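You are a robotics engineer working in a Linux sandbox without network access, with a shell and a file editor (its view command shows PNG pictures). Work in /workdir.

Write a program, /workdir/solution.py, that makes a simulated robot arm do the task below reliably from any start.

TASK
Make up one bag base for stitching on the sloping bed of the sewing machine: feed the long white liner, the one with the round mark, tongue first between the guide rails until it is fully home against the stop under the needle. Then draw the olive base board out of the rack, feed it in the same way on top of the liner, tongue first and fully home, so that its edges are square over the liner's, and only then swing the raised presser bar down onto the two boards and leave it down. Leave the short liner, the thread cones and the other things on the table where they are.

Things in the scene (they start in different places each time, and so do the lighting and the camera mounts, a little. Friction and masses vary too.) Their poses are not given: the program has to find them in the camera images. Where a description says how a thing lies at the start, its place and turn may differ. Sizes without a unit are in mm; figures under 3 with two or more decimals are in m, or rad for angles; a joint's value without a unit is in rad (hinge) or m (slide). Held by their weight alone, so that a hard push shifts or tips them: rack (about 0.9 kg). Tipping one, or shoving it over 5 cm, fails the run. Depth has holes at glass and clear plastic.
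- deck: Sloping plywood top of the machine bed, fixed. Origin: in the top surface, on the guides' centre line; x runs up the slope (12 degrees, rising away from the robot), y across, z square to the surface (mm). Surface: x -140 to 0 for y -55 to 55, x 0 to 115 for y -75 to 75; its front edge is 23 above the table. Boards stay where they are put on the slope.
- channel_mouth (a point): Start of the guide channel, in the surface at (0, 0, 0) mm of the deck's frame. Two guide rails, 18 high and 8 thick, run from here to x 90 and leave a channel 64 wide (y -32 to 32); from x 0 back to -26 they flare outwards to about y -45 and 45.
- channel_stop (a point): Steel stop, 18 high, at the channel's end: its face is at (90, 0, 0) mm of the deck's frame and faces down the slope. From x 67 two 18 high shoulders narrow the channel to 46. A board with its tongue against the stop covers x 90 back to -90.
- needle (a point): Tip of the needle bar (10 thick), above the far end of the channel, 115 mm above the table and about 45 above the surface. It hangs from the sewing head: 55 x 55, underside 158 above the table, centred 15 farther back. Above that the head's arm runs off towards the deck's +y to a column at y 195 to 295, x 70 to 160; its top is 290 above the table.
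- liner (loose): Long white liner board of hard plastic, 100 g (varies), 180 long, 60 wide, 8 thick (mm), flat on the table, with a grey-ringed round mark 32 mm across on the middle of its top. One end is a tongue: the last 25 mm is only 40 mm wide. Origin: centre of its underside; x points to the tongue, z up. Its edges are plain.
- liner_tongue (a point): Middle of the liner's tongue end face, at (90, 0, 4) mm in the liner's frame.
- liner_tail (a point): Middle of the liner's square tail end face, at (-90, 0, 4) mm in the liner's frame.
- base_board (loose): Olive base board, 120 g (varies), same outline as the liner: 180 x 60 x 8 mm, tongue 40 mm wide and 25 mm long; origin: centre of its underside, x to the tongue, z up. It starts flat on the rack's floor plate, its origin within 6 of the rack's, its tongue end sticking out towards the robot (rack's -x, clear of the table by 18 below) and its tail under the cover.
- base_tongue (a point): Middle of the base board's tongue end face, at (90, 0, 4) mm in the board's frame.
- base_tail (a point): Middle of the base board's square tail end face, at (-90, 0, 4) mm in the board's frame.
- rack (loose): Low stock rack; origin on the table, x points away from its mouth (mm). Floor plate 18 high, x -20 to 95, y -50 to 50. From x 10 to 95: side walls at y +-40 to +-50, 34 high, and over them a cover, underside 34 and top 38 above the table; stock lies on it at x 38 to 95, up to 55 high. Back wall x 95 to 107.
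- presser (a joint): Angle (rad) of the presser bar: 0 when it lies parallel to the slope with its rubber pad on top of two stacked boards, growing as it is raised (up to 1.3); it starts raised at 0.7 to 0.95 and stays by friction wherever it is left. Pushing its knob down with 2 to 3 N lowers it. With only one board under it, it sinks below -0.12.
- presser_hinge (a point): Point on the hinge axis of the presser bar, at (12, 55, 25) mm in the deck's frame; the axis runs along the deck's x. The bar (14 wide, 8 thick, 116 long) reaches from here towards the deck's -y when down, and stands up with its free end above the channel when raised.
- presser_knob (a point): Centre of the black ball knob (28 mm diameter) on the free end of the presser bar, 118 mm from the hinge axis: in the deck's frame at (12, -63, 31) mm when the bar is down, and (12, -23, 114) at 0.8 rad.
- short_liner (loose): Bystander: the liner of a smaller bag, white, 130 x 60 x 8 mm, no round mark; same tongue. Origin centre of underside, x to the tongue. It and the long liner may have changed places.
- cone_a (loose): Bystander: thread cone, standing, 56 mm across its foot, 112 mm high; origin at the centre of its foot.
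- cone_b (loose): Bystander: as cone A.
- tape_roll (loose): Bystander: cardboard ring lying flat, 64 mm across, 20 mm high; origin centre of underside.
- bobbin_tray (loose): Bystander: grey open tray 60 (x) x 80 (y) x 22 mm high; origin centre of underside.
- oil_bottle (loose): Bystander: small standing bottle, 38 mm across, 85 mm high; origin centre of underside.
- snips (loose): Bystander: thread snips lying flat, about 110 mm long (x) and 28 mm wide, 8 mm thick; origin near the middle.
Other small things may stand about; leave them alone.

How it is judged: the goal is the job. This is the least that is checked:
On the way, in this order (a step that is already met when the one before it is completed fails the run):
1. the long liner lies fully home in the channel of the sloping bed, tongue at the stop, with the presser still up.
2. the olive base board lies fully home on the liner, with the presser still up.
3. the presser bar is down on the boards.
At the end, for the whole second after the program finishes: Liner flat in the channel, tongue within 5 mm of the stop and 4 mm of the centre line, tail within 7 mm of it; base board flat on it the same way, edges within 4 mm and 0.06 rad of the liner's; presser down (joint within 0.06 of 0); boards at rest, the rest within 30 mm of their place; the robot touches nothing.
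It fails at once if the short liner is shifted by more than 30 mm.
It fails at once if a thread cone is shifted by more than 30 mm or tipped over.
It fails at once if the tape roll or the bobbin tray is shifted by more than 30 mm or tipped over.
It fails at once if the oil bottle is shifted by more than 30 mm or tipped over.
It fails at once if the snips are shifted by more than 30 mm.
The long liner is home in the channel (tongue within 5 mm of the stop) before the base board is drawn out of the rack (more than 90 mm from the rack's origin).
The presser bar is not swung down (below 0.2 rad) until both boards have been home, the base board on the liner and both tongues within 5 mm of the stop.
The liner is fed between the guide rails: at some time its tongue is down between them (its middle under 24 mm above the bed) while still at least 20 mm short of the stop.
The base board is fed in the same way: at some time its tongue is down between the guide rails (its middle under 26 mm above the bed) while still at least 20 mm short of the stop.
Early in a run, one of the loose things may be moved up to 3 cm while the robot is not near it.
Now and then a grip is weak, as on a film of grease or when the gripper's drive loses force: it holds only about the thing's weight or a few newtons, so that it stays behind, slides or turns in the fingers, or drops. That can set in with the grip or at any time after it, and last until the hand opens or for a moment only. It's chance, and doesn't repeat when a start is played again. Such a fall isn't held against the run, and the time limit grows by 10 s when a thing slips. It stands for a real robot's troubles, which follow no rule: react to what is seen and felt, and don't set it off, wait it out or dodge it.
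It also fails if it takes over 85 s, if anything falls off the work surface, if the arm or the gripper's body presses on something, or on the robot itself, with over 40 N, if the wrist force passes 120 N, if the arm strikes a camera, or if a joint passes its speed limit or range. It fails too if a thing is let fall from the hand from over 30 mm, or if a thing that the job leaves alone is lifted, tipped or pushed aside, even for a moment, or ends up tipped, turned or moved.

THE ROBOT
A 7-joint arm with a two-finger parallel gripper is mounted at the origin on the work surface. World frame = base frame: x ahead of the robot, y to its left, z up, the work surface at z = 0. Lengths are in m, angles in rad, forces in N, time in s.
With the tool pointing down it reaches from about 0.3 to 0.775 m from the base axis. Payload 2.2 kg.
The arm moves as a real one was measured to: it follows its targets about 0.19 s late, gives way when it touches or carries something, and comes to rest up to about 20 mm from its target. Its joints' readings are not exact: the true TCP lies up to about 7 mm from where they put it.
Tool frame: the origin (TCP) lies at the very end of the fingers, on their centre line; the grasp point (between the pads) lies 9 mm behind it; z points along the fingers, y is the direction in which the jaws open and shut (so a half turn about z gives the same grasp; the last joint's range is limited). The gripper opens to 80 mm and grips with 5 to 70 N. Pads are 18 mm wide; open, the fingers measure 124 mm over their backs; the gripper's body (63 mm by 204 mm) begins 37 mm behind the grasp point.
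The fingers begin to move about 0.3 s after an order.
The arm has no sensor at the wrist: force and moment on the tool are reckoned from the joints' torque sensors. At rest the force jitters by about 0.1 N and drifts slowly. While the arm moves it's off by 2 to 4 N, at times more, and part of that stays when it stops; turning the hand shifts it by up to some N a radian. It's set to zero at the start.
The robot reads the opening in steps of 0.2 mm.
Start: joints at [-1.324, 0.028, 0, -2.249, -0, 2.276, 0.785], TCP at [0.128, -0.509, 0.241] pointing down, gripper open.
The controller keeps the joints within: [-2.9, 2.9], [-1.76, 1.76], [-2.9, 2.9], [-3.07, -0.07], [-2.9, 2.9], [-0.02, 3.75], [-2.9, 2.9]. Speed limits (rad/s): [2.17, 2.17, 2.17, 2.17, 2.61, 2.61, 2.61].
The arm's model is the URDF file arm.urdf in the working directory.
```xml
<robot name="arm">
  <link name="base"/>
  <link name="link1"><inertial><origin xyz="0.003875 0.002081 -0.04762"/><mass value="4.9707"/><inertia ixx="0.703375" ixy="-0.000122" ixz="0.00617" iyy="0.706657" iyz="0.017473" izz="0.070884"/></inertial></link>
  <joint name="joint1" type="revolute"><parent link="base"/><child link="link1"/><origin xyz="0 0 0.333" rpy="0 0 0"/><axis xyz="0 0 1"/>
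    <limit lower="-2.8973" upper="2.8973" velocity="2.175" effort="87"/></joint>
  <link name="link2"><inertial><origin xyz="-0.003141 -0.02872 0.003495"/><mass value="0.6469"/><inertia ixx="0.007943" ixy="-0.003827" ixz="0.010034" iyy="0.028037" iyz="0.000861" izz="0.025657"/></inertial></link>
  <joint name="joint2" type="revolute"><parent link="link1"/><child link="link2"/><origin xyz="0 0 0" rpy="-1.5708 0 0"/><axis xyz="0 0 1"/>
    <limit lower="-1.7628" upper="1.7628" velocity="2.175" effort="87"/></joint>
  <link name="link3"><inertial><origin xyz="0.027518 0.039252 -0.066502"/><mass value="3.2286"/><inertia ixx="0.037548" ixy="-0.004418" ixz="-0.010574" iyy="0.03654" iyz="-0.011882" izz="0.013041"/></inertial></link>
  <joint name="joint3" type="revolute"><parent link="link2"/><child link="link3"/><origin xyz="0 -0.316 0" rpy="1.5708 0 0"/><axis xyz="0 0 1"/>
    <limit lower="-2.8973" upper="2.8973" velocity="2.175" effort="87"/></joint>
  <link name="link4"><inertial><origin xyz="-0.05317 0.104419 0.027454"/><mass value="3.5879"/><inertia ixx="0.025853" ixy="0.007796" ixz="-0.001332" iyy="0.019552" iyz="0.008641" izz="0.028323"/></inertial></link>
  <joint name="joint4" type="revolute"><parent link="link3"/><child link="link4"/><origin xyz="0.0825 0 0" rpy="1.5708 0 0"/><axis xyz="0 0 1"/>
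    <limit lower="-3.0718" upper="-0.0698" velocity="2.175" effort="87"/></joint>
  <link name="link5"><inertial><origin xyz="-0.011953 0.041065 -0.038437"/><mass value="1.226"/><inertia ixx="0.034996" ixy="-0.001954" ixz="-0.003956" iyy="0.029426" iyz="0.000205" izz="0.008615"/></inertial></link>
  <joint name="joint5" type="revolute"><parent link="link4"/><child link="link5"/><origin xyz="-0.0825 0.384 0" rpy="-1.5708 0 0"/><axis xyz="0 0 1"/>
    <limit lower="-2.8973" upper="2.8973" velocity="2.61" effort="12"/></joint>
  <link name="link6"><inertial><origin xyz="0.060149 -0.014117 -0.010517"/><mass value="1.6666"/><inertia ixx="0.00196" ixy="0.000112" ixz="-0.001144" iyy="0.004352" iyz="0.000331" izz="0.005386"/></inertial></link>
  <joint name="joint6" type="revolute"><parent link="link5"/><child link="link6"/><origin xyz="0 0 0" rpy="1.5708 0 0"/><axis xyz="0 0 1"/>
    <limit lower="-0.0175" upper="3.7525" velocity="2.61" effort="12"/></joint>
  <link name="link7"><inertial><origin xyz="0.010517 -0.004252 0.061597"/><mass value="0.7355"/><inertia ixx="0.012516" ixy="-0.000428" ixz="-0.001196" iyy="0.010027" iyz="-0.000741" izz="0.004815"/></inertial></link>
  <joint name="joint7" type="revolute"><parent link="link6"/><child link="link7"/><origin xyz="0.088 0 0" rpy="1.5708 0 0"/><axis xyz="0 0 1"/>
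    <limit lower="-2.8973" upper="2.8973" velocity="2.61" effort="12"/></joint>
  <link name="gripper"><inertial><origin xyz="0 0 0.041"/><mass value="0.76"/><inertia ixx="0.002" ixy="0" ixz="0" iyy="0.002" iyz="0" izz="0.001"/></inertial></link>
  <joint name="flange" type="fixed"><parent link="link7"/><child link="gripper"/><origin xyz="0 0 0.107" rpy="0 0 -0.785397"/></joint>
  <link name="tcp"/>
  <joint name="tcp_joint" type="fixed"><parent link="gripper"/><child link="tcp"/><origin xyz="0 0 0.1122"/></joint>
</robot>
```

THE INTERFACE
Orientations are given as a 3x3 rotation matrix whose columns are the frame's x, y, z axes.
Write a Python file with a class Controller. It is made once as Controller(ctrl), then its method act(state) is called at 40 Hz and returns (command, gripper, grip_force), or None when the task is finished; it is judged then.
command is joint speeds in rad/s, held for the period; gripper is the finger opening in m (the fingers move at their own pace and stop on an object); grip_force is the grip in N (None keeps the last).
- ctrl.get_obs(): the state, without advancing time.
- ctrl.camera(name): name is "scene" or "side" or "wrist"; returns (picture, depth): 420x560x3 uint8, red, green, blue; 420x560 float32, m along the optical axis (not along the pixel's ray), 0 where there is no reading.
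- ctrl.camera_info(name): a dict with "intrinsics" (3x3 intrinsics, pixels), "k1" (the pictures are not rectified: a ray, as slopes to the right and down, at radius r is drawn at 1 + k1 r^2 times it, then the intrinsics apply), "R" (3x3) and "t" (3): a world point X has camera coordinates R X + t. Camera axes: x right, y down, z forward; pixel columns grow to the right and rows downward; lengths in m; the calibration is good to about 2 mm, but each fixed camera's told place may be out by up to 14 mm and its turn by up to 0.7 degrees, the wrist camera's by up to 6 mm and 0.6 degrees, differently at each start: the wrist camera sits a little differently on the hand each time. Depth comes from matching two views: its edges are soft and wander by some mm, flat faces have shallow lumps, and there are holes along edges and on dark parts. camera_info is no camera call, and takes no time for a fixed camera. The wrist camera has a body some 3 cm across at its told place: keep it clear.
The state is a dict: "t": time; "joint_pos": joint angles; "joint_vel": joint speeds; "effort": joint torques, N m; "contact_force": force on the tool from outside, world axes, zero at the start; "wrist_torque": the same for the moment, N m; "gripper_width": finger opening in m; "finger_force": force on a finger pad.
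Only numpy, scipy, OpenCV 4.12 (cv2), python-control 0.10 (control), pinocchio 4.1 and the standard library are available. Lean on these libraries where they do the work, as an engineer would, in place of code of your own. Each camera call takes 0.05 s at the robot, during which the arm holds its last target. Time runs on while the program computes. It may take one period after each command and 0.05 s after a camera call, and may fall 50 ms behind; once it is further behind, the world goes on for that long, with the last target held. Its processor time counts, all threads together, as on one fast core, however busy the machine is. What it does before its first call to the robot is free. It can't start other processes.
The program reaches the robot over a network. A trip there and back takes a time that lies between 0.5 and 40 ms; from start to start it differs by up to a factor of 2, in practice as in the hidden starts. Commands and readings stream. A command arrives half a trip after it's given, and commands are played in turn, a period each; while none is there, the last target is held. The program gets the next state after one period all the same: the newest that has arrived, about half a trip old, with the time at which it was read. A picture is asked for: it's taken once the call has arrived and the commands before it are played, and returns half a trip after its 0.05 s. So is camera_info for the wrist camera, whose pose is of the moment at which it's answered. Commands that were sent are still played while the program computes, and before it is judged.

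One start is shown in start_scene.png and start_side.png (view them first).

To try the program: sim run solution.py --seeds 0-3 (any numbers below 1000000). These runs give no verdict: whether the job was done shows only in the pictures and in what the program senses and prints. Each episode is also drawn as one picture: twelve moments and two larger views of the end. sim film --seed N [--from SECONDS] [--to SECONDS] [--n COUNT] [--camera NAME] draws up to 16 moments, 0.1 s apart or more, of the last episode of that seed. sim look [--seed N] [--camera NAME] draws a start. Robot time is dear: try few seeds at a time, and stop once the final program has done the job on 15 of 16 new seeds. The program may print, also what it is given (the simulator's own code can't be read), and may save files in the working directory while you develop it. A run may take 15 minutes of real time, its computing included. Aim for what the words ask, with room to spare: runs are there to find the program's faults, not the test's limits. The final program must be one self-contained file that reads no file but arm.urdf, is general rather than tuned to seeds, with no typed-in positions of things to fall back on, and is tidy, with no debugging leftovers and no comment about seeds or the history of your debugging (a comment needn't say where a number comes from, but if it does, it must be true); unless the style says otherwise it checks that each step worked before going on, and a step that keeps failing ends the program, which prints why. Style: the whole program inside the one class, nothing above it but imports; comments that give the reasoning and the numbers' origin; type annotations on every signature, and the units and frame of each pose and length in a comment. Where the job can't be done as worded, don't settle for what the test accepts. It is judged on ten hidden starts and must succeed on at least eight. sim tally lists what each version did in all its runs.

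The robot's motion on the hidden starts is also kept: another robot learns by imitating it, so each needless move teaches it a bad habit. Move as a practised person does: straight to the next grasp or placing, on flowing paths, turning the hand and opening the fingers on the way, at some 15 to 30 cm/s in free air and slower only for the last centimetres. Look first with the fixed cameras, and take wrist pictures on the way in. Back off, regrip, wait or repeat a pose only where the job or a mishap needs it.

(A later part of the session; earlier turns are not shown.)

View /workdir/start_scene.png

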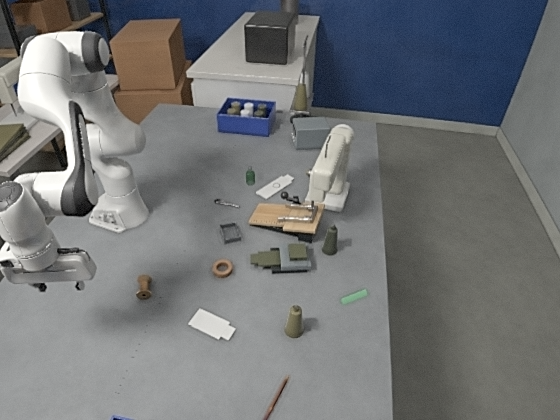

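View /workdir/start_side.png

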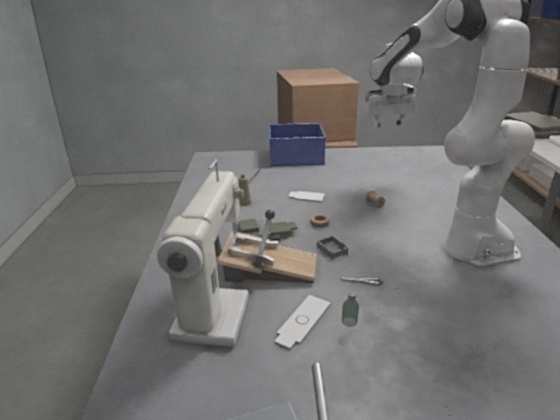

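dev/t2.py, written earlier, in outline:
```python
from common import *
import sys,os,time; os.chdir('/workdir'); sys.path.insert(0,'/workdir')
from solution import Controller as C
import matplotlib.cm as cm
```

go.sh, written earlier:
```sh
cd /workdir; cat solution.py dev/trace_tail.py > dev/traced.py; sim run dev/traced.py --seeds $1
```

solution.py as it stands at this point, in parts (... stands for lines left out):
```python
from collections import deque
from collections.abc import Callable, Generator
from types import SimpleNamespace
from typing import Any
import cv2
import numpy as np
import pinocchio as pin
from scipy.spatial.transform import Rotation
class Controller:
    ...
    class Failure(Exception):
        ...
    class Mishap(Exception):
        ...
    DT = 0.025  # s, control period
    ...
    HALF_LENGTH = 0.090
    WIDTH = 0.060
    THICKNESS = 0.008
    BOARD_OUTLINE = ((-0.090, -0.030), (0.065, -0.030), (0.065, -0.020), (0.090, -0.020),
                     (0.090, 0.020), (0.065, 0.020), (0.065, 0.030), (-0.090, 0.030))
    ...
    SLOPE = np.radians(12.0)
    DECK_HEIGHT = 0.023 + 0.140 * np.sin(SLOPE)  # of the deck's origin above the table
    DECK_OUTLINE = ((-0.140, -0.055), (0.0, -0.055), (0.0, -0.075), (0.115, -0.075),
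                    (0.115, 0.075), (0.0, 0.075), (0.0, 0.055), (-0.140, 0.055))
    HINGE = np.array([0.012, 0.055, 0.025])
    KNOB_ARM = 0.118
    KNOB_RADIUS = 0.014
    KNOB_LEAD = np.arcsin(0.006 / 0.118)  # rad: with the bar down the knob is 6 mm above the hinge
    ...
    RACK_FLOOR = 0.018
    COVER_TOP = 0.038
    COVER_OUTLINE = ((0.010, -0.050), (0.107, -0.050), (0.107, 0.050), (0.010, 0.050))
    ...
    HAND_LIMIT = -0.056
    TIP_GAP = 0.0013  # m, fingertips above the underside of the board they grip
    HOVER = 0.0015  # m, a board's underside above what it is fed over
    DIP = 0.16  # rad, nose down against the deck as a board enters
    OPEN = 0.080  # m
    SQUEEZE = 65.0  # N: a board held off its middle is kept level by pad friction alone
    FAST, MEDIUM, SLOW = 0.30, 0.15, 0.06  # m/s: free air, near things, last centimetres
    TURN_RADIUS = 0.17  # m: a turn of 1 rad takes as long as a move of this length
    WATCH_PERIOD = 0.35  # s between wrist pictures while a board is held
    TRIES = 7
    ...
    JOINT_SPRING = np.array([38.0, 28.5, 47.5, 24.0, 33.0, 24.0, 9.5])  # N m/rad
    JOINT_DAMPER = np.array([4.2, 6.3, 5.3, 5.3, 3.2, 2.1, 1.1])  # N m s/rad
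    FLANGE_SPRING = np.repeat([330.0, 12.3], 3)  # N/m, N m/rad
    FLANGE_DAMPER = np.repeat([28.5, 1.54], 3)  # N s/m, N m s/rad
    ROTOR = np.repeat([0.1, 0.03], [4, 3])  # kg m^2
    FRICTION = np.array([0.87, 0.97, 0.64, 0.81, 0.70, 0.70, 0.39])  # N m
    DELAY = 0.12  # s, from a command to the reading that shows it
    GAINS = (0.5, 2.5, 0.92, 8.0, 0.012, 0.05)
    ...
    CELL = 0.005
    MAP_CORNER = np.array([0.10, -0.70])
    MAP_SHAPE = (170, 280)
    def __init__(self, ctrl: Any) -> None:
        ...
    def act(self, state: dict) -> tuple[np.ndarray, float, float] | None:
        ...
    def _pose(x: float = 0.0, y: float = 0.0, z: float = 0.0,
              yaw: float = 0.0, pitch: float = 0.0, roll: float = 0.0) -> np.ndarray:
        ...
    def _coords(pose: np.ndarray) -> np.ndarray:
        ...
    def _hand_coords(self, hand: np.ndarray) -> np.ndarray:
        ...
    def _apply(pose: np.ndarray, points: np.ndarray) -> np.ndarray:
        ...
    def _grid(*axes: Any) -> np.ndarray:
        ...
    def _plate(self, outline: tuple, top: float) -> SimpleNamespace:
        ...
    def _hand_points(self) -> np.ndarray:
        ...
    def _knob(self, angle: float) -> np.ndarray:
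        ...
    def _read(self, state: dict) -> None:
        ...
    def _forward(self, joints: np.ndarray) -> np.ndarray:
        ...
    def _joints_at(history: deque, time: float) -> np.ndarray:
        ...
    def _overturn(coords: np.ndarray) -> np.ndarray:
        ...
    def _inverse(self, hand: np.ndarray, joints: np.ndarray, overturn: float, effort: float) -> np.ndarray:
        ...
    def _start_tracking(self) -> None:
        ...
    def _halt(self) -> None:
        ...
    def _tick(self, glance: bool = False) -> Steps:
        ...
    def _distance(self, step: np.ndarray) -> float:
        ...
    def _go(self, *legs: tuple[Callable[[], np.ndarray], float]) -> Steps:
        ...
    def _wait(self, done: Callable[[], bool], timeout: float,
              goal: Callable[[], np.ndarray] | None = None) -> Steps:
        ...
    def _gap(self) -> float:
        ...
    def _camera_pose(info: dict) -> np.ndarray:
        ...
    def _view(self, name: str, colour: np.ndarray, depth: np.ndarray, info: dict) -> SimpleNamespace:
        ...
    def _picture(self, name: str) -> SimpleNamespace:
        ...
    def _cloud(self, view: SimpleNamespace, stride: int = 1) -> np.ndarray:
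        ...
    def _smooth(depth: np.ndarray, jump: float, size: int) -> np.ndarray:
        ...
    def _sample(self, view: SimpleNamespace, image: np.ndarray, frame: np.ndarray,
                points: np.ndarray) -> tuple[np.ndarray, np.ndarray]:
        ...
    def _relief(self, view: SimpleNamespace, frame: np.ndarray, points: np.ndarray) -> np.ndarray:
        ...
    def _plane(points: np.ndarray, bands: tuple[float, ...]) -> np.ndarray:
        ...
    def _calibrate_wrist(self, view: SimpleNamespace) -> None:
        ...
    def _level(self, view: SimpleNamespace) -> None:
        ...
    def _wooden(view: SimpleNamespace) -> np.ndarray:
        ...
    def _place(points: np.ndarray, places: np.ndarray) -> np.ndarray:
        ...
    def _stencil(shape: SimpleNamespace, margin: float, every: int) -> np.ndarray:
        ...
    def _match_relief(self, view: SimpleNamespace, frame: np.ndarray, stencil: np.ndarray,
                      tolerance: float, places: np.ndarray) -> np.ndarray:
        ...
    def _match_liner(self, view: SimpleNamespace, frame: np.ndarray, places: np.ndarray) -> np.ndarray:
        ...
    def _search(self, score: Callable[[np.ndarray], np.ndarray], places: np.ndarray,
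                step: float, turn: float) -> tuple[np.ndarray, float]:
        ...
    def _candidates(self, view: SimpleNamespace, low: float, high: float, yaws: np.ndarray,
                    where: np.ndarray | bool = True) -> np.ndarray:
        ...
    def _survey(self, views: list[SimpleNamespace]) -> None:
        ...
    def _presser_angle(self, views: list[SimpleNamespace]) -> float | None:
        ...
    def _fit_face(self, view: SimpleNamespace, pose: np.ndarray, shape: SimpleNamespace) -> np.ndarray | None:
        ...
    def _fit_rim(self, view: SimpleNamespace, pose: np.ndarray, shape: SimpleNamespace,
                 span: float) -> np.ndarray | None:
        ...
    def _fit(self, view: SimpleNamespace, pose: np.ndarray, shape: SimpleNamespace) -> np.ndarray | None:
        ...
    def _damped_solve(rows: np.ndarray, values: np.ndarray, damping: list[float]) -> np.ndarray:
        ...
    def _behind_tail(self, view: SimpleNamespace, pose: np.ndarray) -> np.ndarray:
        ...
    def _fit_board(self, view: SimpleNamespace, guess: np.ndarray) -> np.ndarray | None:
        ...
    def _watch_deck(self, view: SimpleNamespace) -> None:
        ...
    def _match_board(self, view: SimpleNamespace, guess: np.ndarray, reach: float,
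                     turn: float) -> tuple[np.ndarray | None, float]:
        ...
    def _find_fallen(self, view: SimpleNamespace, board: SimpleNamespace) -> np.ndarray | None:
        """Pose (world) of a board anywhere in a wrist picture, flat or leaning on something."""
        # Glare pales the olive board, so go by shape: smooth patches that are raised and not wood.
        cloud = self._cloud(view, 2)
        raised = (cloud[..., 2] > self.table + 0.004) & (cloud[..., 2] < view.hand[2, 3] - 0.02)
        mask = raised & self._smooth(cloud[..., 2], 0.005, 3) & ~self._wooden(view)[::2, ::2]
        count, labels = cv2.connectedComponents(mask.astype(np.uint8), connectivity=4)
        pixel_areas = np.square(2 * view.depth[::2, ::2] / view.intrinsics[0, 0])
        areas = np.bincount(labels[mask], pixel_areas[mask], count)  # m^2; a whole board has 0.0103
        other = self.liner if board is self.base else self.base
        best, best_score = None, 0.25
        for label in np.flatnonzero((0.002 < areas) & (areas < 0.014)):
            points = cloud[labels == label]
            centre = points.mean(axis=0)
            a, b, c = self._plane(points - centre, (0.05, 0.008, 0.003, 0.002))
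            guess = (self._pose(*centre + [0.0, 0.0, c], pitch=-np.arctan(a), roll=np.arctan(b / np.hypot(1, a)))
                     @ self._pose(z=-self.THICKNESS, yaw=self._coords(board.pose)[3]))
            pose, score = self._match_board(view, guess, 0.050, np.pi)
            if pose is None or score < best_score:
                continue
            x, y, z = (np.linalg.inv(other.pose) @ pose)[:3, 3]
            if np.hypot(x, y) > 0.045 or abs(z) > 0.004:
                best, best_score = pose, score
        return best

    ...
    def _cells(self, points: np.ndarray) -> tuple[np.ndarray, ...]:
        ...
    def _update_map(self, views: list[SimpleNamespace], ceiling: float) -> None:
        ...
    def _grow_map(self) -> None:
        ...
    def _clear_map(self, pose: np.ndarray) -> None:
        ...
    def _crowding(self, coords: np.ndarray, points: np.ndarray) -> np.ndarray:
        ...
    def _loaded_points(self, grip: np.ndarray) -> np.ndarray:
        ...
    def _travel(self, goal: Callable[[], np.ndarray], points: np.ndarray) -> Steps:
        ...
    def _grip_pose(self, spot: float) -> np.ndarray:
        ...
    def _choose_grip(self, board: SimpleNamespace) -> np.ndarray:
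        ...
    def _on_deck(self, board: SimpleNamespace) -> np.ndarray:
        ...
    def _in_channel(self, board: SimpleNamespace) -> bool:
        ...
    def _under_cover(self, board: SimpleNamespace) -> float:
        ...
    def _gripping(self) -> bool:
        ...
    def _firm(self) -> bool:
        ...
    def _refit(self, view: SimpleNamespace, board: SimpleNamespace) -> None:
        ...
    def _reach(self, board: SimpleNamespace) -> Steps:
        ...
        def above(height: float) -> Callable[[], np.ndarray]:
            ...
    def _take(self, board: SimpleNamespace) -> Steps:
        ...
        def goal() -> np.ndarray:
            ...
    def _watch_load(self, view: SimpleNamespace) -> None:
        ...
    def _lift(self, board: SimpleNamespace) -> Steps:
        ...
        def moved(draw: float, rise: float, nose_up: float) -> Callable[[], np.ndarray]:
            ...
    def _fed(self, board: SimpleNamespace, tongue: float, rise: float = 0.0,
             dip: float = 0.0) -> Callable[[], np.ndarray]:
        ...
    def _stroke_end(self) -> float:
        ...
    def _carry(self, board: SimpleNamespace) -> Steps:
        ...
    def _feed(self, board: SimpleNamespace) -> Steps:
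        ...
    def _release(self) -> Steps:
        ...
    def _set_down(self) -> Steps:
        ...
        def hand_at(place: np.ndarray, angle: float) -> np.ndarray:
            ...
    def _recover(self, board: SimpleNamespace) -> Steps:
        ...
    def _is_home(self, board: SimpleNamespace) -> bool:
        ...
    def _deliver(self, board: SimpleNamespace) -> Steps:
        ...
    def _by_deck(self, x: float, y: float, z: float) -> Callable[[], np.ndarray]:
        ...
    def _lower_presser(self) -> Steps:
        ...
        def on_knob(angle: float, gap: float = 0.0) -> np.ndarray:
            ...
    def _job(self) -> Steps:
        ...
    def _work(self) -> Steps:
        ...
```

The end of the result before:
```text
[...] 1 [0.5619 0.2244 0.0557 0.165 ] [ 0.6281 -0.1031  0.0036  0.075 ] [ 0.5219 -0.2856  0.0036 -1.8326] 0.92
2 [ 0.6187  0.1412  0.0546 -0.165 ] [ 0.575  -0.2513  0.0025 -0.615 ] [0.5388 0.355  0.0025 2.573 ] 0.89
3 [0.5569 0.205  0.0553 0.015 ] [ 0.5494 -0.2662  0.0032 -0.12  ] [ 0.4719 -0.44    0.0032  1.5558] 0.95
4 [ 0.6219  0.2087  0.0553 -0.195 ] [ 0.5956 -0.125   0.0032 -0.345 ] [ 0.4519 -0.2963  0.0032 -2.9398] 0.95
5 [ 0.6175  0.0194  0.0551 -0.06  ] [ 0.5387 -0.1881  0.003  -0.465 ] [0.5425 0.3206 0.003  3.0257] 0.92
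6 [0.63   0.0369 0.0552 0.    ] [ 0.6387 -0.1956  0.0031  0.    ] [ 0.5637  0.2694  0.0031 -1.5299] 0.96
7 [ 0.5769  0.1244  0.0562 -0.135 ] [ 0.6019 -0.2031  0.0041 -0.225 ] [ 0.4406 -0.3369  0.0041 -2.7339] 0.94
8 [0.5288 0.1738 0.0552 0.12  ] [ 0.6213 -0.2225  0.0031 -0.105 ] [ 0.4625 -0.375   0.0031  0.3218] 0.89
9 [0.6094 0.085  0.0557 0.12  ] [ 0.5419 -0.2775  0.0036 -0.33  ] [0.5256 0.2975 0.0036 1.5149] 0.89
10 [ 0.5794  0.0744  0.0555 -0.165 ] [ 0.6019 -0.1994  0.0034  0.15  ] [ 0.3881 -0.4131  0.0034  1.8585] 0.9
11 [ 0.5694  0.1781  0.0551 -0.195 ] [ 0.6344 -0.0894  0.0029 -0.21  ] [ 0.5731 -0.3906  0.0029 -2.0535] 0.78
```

```bash
cd /workdir; python3 - <<'E'
s=open('solution.py').read()
def rep(a,b):
    global s
    assert s.count(a)==1,(s.count(a),a)
    s=s.replace(a,b)
rep('''            if pose is None or score < best_score:
                continue
            x, y, z = (np.linalg.inv(other.pose) @ pose)[:3, 3]
            if np.hypot(x, y) > 0.045 or abs(z) > 0.004:
                best, best_score = pose, score
        return best
''','''            if pose is not None and score > best_score and self._could_be(view, board, pose):
                best, best_score = pose, score
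        return best

    def _could_be(self, view: SimpleNamespace, board: SimpleNamespace, pose: np.ndarray) -> bool:
        """Whether what lies at `pose` (world) is this board, and not the other or a look-alike."""
        other = self.liner if board is self.base else self.base
        x, y, z = (np.linalg.inv(other.pose) @ pose)[:3, 3]
        if np.hypot(x, y) < 0.045 and abs(z) < 0.004:
            return False
        shape = self.board_shape
        inner, outer = self._relief(view, pose, self._stencil(shape, 0.005, 1))
        on = np.abs(inner) < 0.003
        if min(np.sum(on & (outer < -0.004) & (side * shape.normals[:, 1] > 0.5)) for side in (-1, 1)) < 6:
            return False
        # Unless rack or rails hide an end, more must show than the short liner's 130 mm.
        there = SimpleNamespace(pose=pose, level=board.level)
        return bool(np.ptp(shape.rim[on, 0]) > 0.145 or self._under_cover(there) or self._in_channel(there))
''')
rep("        other = self.liner if board is self.base else self.base\n        best, best_score","        best, best_score")
open('solution.py','w').write(s)
E
cd dev; export OMP_NUM_THREADS=1; python3 t2.py | grep fallen| cut -c1-100; bash go.sh 5-9
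```

```text
1   fallen base  [ 0.578  -0.2711  0.0218  3.0718  0.0028  0.0094] 0.3994
2   fallen base  [ 0.5777 -0.2709  0.0215  3.067   0.0024  0.0084] 0.4013
3   fallen base  [ 0.5779 -0.2697  0.0216  3.0857  0.0024  0.009 ] 0.3199
4   fallen base  [ 0.5782 -0.2693  0.0217  3.0795  0.0051  0.0055] 0.3497
5   fallen base  [ 0.5751 -0.2723  0.0233  3.0643  0.005   0.011 ] 0.1655
13   fallen liner [ 0.5807  0.2374  0.0018 -1.5546 -0.0159  0.01  ] 0.3575
14   fallen liner [ 0.578   0.2406  0.0041 -1.5521 -0.0081  0.0056] 0.1982
seed 5: ran (30.88 s, 0.62 s of it while the program computed)
  peaks (forces smoothed over 0.04 s; joint_speed as a share of its limit): {'wrist_N': 11.06, 'joint_speed': 0.84}
  printed:
    presser 0.8841430665987345 [-0.3919 -0.5708  0.2713]
    6.1 grip [-57.8   0.7   1.7] want -0.058 w 0.059458
    11.7 liner home [-0.4  0.4 -0.3 -0.   1.4 -0.4] [0.4 0.4]
    16.5 grip [14.2  0.5  1.7] want 0.014 w 0.059458
    22.0 base board not home [-70.   -1.1   8.    0.4   3.    1. ] [-1.1 -1.1]
    25.2 base board home [-0.9 -1.2  7.8 -5.5  1.9 -0.8] [-0.8 -1.2]
    presser 0.004464924011109719 [ 0.011  -0.0626  0.0852]
    Done after 29.3 s: both boards are home and the presser is down.
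    /workdir/data/run1_18816.pkl
seed 6: ran (30.74 s, 0.59 s of it while the program computed)
  peaks (forces smoothed over 0.04 s; joint_speed as a share of its limit): {'wrist_N': 13.0, 'joint_speed': 0.8}
  printed:
    presser 0.9746490887303433 [-0.4221 -0.5757  0.2777]
    6.6 grip [-65.9  -0.6   1.7] want -0.066 w 0.059458
    11.8 liner home [-0.3  2.3 -0.3  2.7  2.7  0.8] [2.1 2.3]
    16.4 grip [18.4 -0.1  1.7] want 0.018 w 0.059458
    21.8 base board not home [-74.   -0.3   7.7  -5.3   3.9   0.6] [ 0.1 -0.3]
    25.1 base board home [-0.7 -0.3  7.1 -1.8  6.5 -2.5] [-0.1 -0.3]
    presser 0.06682048782920066 [ 0.0108 -0.0625  0.0854]
    Done after 29.2 s: both boards are home and the presser is down.
    /workdir/data/run2_18815.pkl
seed 7: ran (30.15 s, 0.66 s of it while the program computed)
  peaks (forces smoothed over 0.04 s; joint_speed as a share of its limit): {'wrist_N': 12.48, 'joint_speed': 0.64}
  printed:
    presser 0.9774739843888373 [-0.3229 -0.6824  0.2555]
    4.7 grip [-57.8  -0.5   1.8] want -0.058 w 0.059240999999999995
    10.5 liner home [-1.6  0.8 -0.4  4.9  3.7  1.5] [0.4 0.8]
    15.4 grip [14.2 -0.   1.5] want 0.014 w 0.059458
    21.1 base board not home [-70.   -0.4   7.9   4.5   0.9  -1.3] [-0.8 -0.4]
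    24.4 base board home [-0.6  0.5  7.9 -0.5  0.   1.4] [0.6 0.5]
    presser 0.03839808377833223 [ 0.0104 -0.0623  0.0858]
    Done after 28.6 s: both boards are home and the presser is down.
    /workdir/data/run0_18817.pkl
seed 8: ran (33.77 s, 0.64 s of it while the program computed)
  peaks (forces smoothed over 0.04 s; joint_speed as a share of its limit): {'wrist_N': 12.06, 'joint_speed': 0.63}
  printed:
    presser 0.8875899771249559 [-0.4312 -0.6291  0.2796]
    4.3 grip [-58.1   0.5   1.7] want -0.058 w 0.059458
    11.7 liner home [-0.7 -0.7 -0.2 -3.6  1.7  0.5] [-0.4 -0.7]
    16.8 grip [14.   0.3  2. ] want 0.014 w 0.059240999999999995
    22.6 base board not home [-70.2   0.5   7.6  -0.3   5.7   1.3] [0.5 0.5]
    25.4 base board not home [-34.3  -0.2   7.7  -3.3   1.9   0.4] [ 0.1 -0.2]
    28.1 base board home [ -0.5  -1.3   7.6 -15.8   2.4   1. ] [ 0.1 -1.3]
    presser 0.029205940450415552 [ 0.0106 -0.0621  0.0861]
    Done after 32.2 s: both boards are home and the presser is down.
    /workdir/data/run3_18819.pkl
seed 9: ran (38.23 s, 0.66 s of it while the program computed)
  peaks (forces smoothed over 0.04 s; joint_speed as a share of its limit): {'wrist_N': 10.92, 'joint_speed': 0.83}
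  printed:
    presser 0.8870605046700278 [-0.4981 -0.5321  0.2934]
    5.8 grip [-76.4   0.3   1.7] want -0.076 w 0.059240999999999995
    At 6.3 s the liner turned in the fingers.
    9.0 liner not home [ -35.3  225.6  -44.8 1381.8   51.1  193.5] [137.3 225.6]
    11.8 grip [-76.2   0.4   1.9] want -0.076 w 0.059240999999999995
    18.3 liner home [-0.3 -0.  -0.1  4.4 -0.5 -0.5] [-0.4 -0. ]
    23.3 grip [14.2  0.1  1.9] want 0.014 w 0.059240999999999995
    29.2 base board not home [-70.1  -1.    7.7   0.9   1.    1.5] [-1. -1.]
    32.5 base board home [-0.1  0.8  7.5 10.5  2.2  0.1] [-0.2  0.8]
    presser None [ 0.0103 -0.0628  0.0851]
    Done after 36.6 s: both boards are home and the presser is down.
    /workdir/data/run4_25780.pkl
seed 5 drawn, picture: /workdir/pics/film_23_5.png
seed 6 drawn, picture: /workdir/pics/film_23_6.png
seed 7 drawn, picture: /workdir/pics/film_23_7.png
seed 8 drawn, picture: /workdir/pics/film_23_8.png
seed 9 drawn, picture: /workdir/pics/film_23_9.png
5 run
```

```bash
cd /workdir/dev; python3 show.py 4 4 13; cp ../m0.png ../a0.png; cp ../m1.png ../a1.png; python3 show.py 2 7 12.5
```

View /workdir/a0.png

View /workdir/a1.png

View /workdir/m1.png

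```text
4.3    board (array([  4.5,   1.3,  -0.5, -22.5,  10.4, -12.3]), 'hand in board', array([-71.5,  28.6,  92.8,  22.9, -10.6,  12.6]))
4.9    board (array([ 1.2,  0.8, -0.1,  1.9, -0.3, -0.3]), 'hand in board', array([-76.8,   1. ,  28.2,  -1. ,  -1.6,   2.1]))
6.3    load [ -76.     0.     1.3 3141.6   -0.     0. ]
9.0    board (array([-2.8, -4.7,  0.1,  3.4,  0.7,  4. ]), 'hand in board', array([  4.6, 135.8, 159.8, -92.9,  -9.5,  17.9]))
9.0    board (array([ 1.7,  1.3, -0. ,  7.4,  0.1,  0.7]), 'hand in board', array([-12.7,  47.7, 181.2,  83. ,  -9.7,  13.4]))
9.0    board None
10.3    board (array([ 4.8,  2. , -1.6,  3.2,  0.6,  0.2]), 'hand in board', array([-80. ,  -1.4,  94.7,  -5.4,  -0.6,   1.9]))
10.9    board (array([ 1. ,  0.6, -0.6,  2.3, -1. ,  0.4]), 'hand in board', array([-77.3,  -1.4,  29.2,  -3.8,  -0.2,  -0.4]))
12.3    load [ -76.6    0.     1.2 3141.6    7.6    0. ]
12.7 deck  [ 0.8 -1.2  0.9  1.3 -0.2  4.2] hand [-63. 140.  31.]
12.7    load [ -76.7    0.     1.2 3141.6   10.5    0. ]
7.1    load [ -65.6    0.     1.  3141.6    7.7    0. ]
7.6    load [ -65.7    0.     1.  3141.6    5.8   -0. ]
8.0    load [ -65.5    0.     0.9 3141.6    8.6    0. ]
8.5    load [ -65.6    0.     0.9 3141.6    9.1    0. ]
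9.0    load [ -65.5    0.     1.  3141.6    6.4    0. ]
10.8 deck  [-0.5 -0.1 -0.1 -3.   5.7  0.4] hand [-97.   3.  11.]
11.8 deck  [-0.8 -0.6 -0.4 -6.1  4.  -0. ] hand [-61.   4.   4.]
11.8    board (array([-0.3,  2.3, -0.3,  2.7,  2.7,  0.8]), 'hand in board', array([-59.6,   2.4,   4.2,  10.7, -13.2,   2.7]))
```

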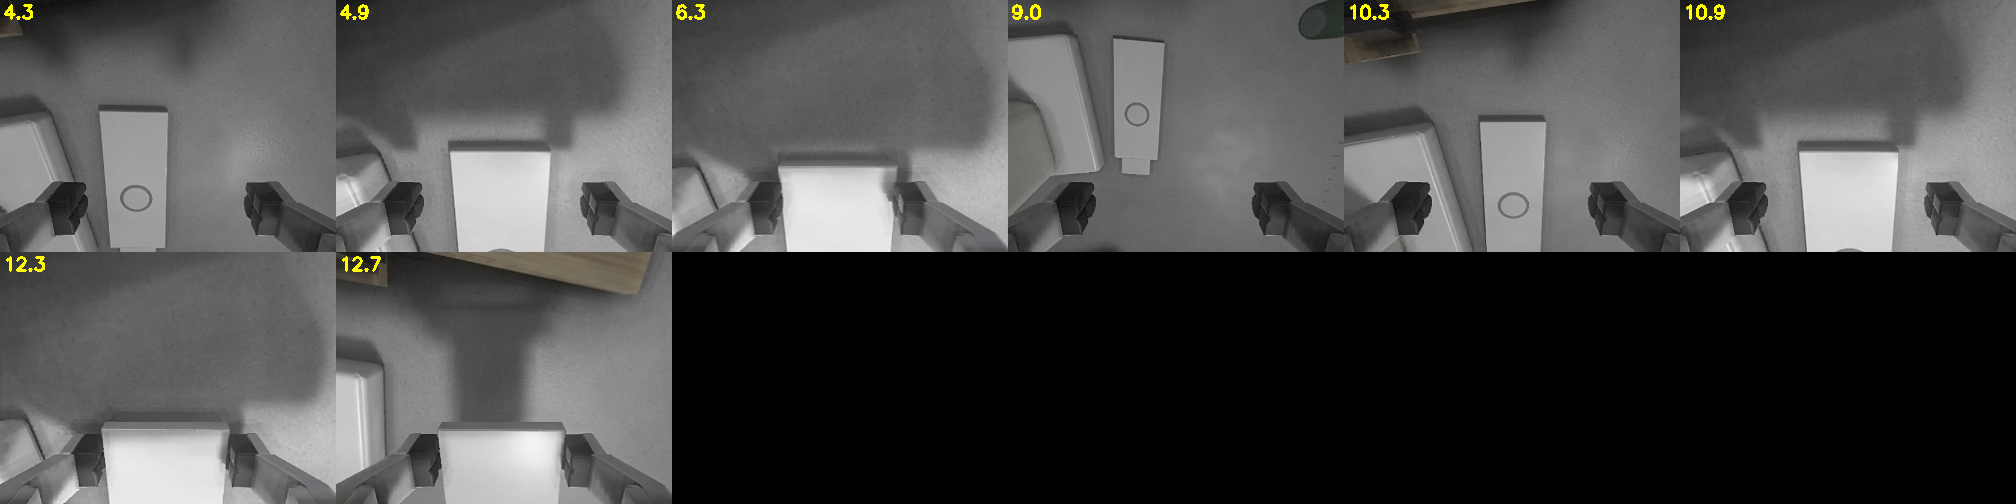

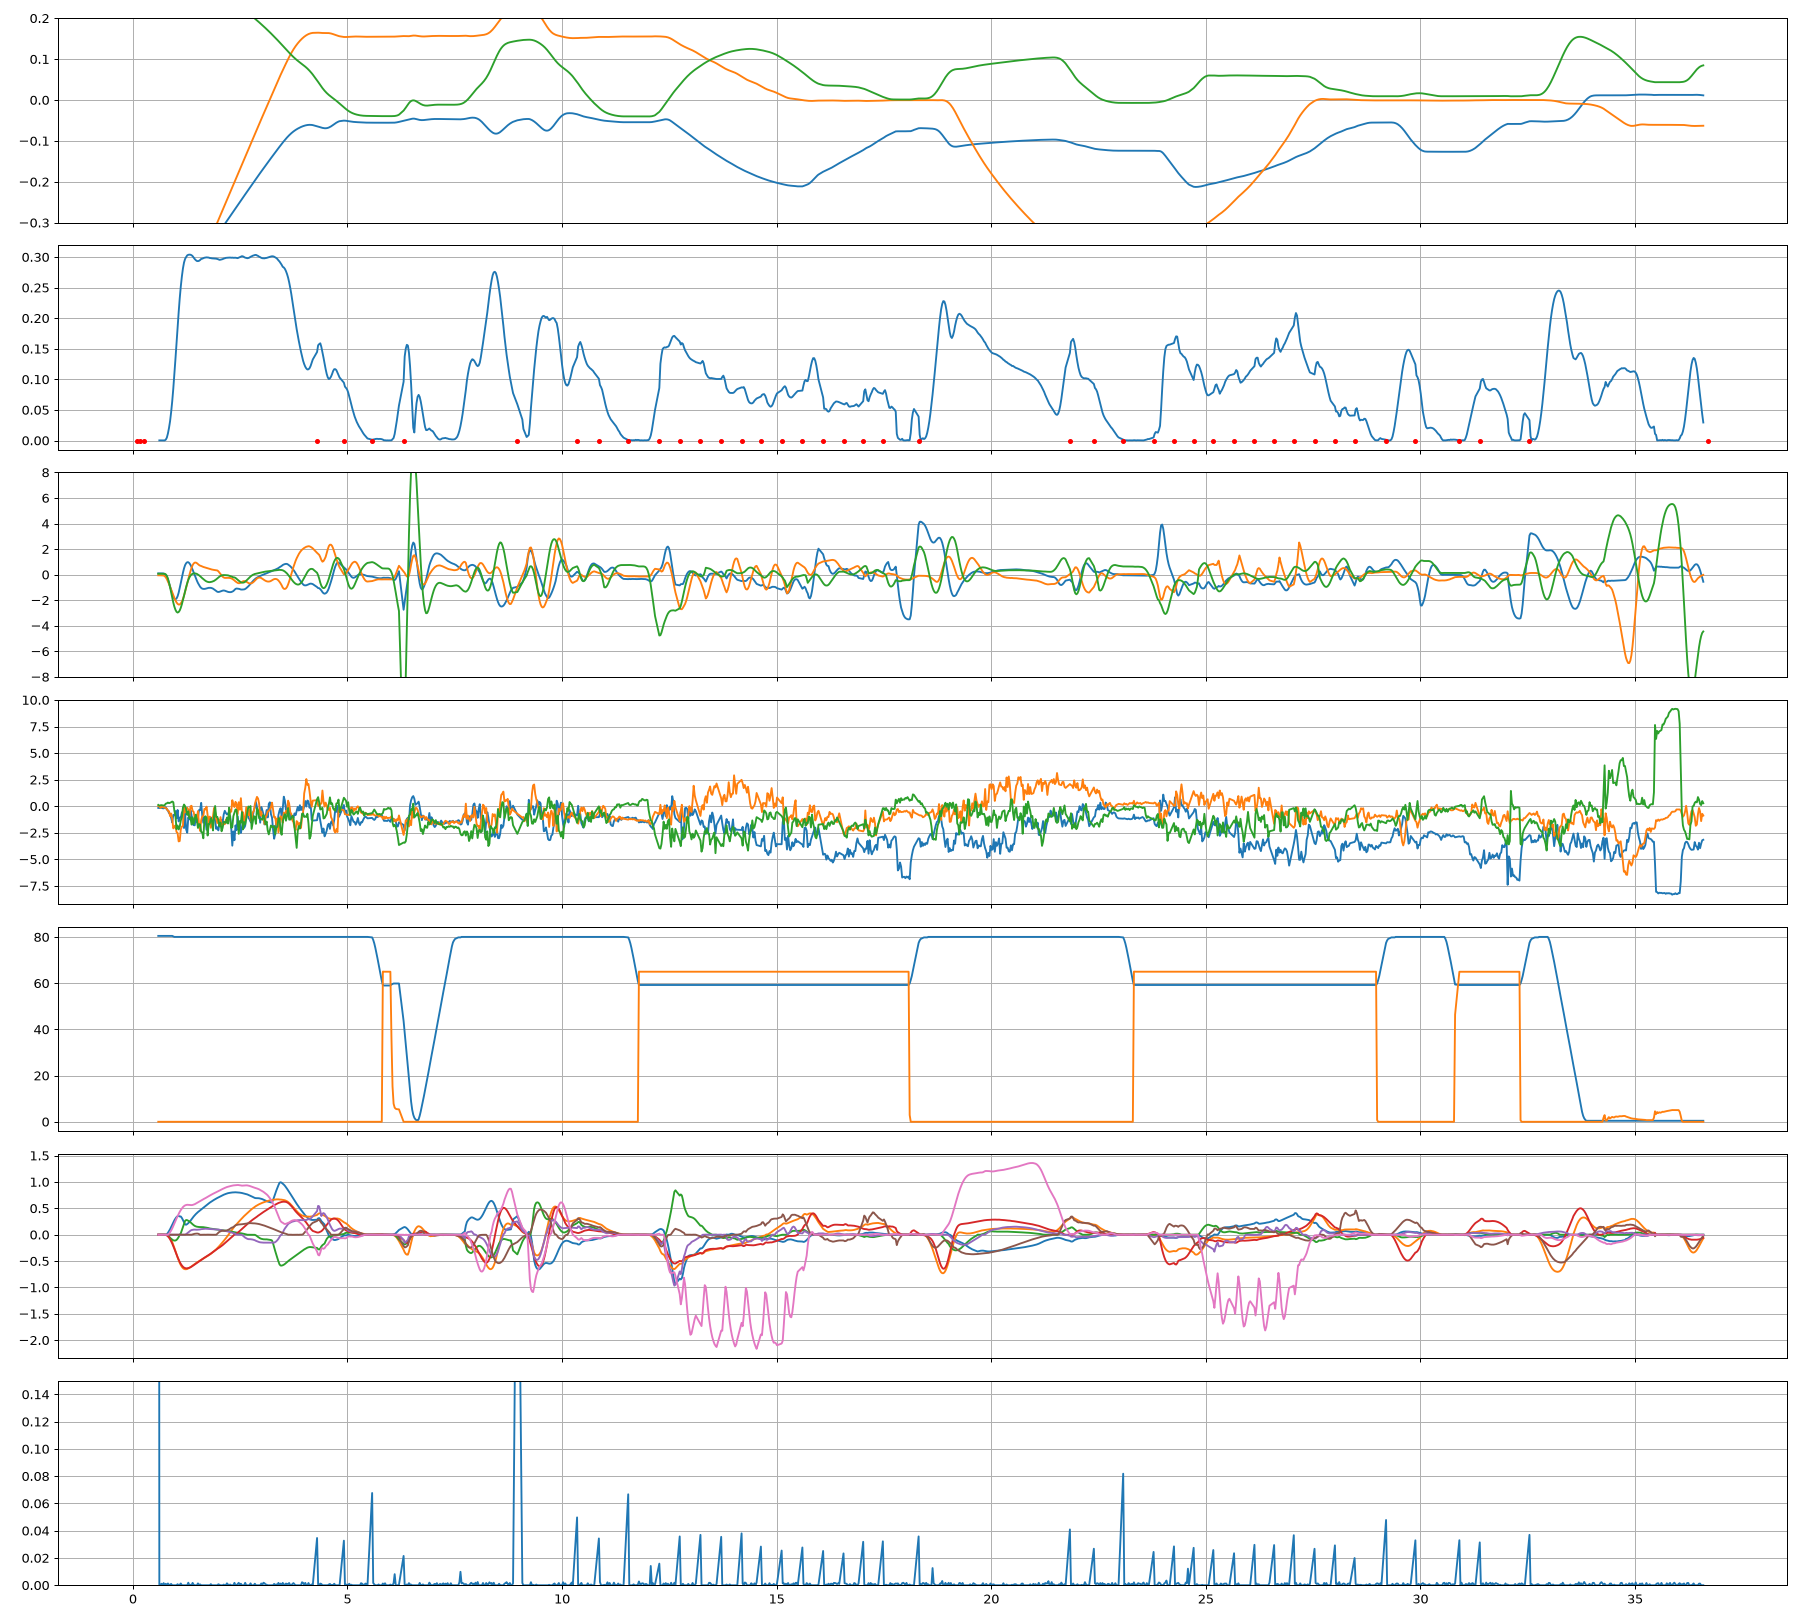

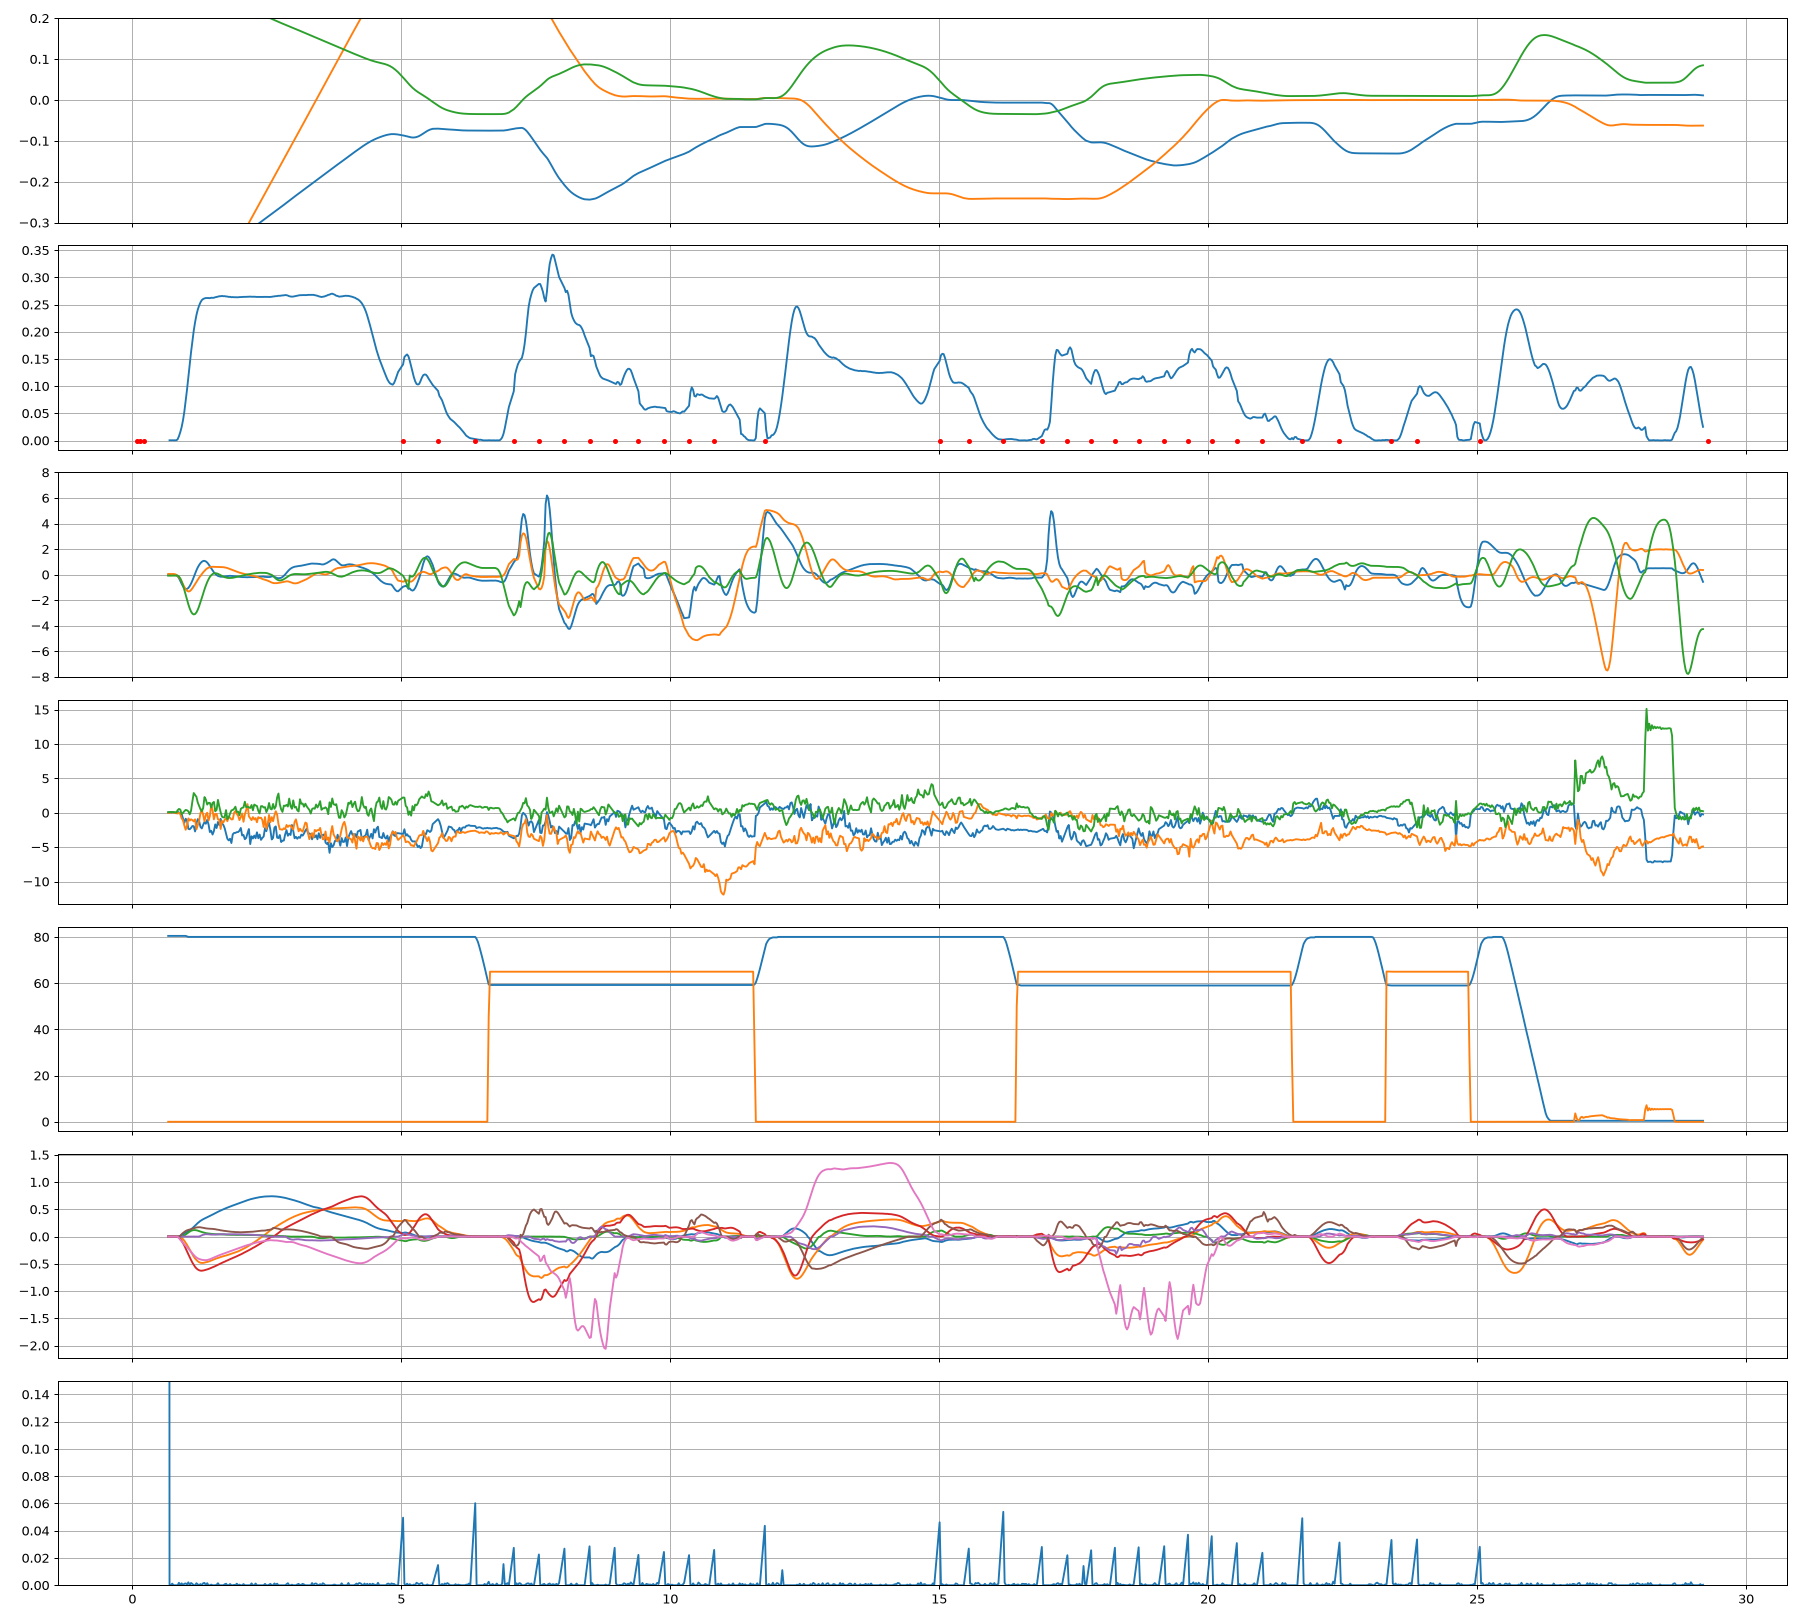

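```bash
cd /workdir/dev; cat > t5.py <<'E'
from t2 import *
import glob
for f in sorted(glob.glob('data/run*')):
    d=pickle.load(open(f,'rb'));c=C(None);D=d['attrs']['deck'];D0=d['L'][0]['deck']
    e=(np.linalg.inv(D)@D0@np.array([-0.05,0,0,1]))[:3]-[-0.05,0,0]
    B=[x for x in d['E'] if x[1]=='board' and x[4] is not None]
    V=[v for v in d['V'] if v[1]=='scene'][1];liner=[x for x in B if x[0]<V[0]][-1][4]
    v=c._view('scene',cv2.imdecode(V[2],1),(cv2.imdecode(V[3],-1)/20000).astype(np.float32),d['lens']['scene']);v.pose=V[5]
    v.brightness=np.log(v.colour.mean(axis=2,dtype=np.float32)+1)
    sh=np.arange(-.02,.021,.01);p,s=c._search(lambda at:c._match_liner(v,liner,at),c._grid(sh,sh,[0]),0.01,0.0)
    off=liner[:3,:3]@[p[0],p[1],0]
    first=[x for x in d['E'] if x[1]=='deck' and x[4] is not None][0]
    print(f[5:9],'deck err',(e*1e3).round(1),'yaw %.3f'%c._coords(np.linalg.inv(D)@D0)[3],' liner offset in deck axes',(D[:3,:3].T@off*1e3).round(1),'score %.2f'%s,'liner y %.2f'%liner[1,3],'first seen hand',(c._apply(np.linalg.inv(D),first[5][:3,3])*1e3).round())
E
python3 t5.py
```

```text
run0 deck err [1.2 4.3 0.5] yaw -0.007  liner offset in deck axes [-3.7 13.8  0.6] score 0.73 liner y -0.35 first seen hand [-147. -114.   67.]
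run1 deck err [-4.6  1.7  0.5] yaw 0.008  liner offset in deck axes [-7.2  4.   1.5] score 0.75 liner y 0.33 first seen hand [-93.   1.  15.]
run2 deck err [-8.7  7.9  1.2] yaw -0.006  liner offset in deck axes [-15.9  12.2   3.5] score 0.80 liner y 0.26 first seen hand [-97.   3.  11.]
run3 deck err [ 4.  -4.3 -0.8] yaw 0.014  liner offset in deck axes [ 1.1  6.6 -0.3] score 0.91 liner y -0.38 first seen hand [-180. -141.   74.]
run4 deck err [-0.5  0.8  0.2] yaw 0.019  liner offset in deck axes [-5.9  8.7  1.1] score 0.40 liner y 0.31 first seen hand [-63. 140.  31.]
```

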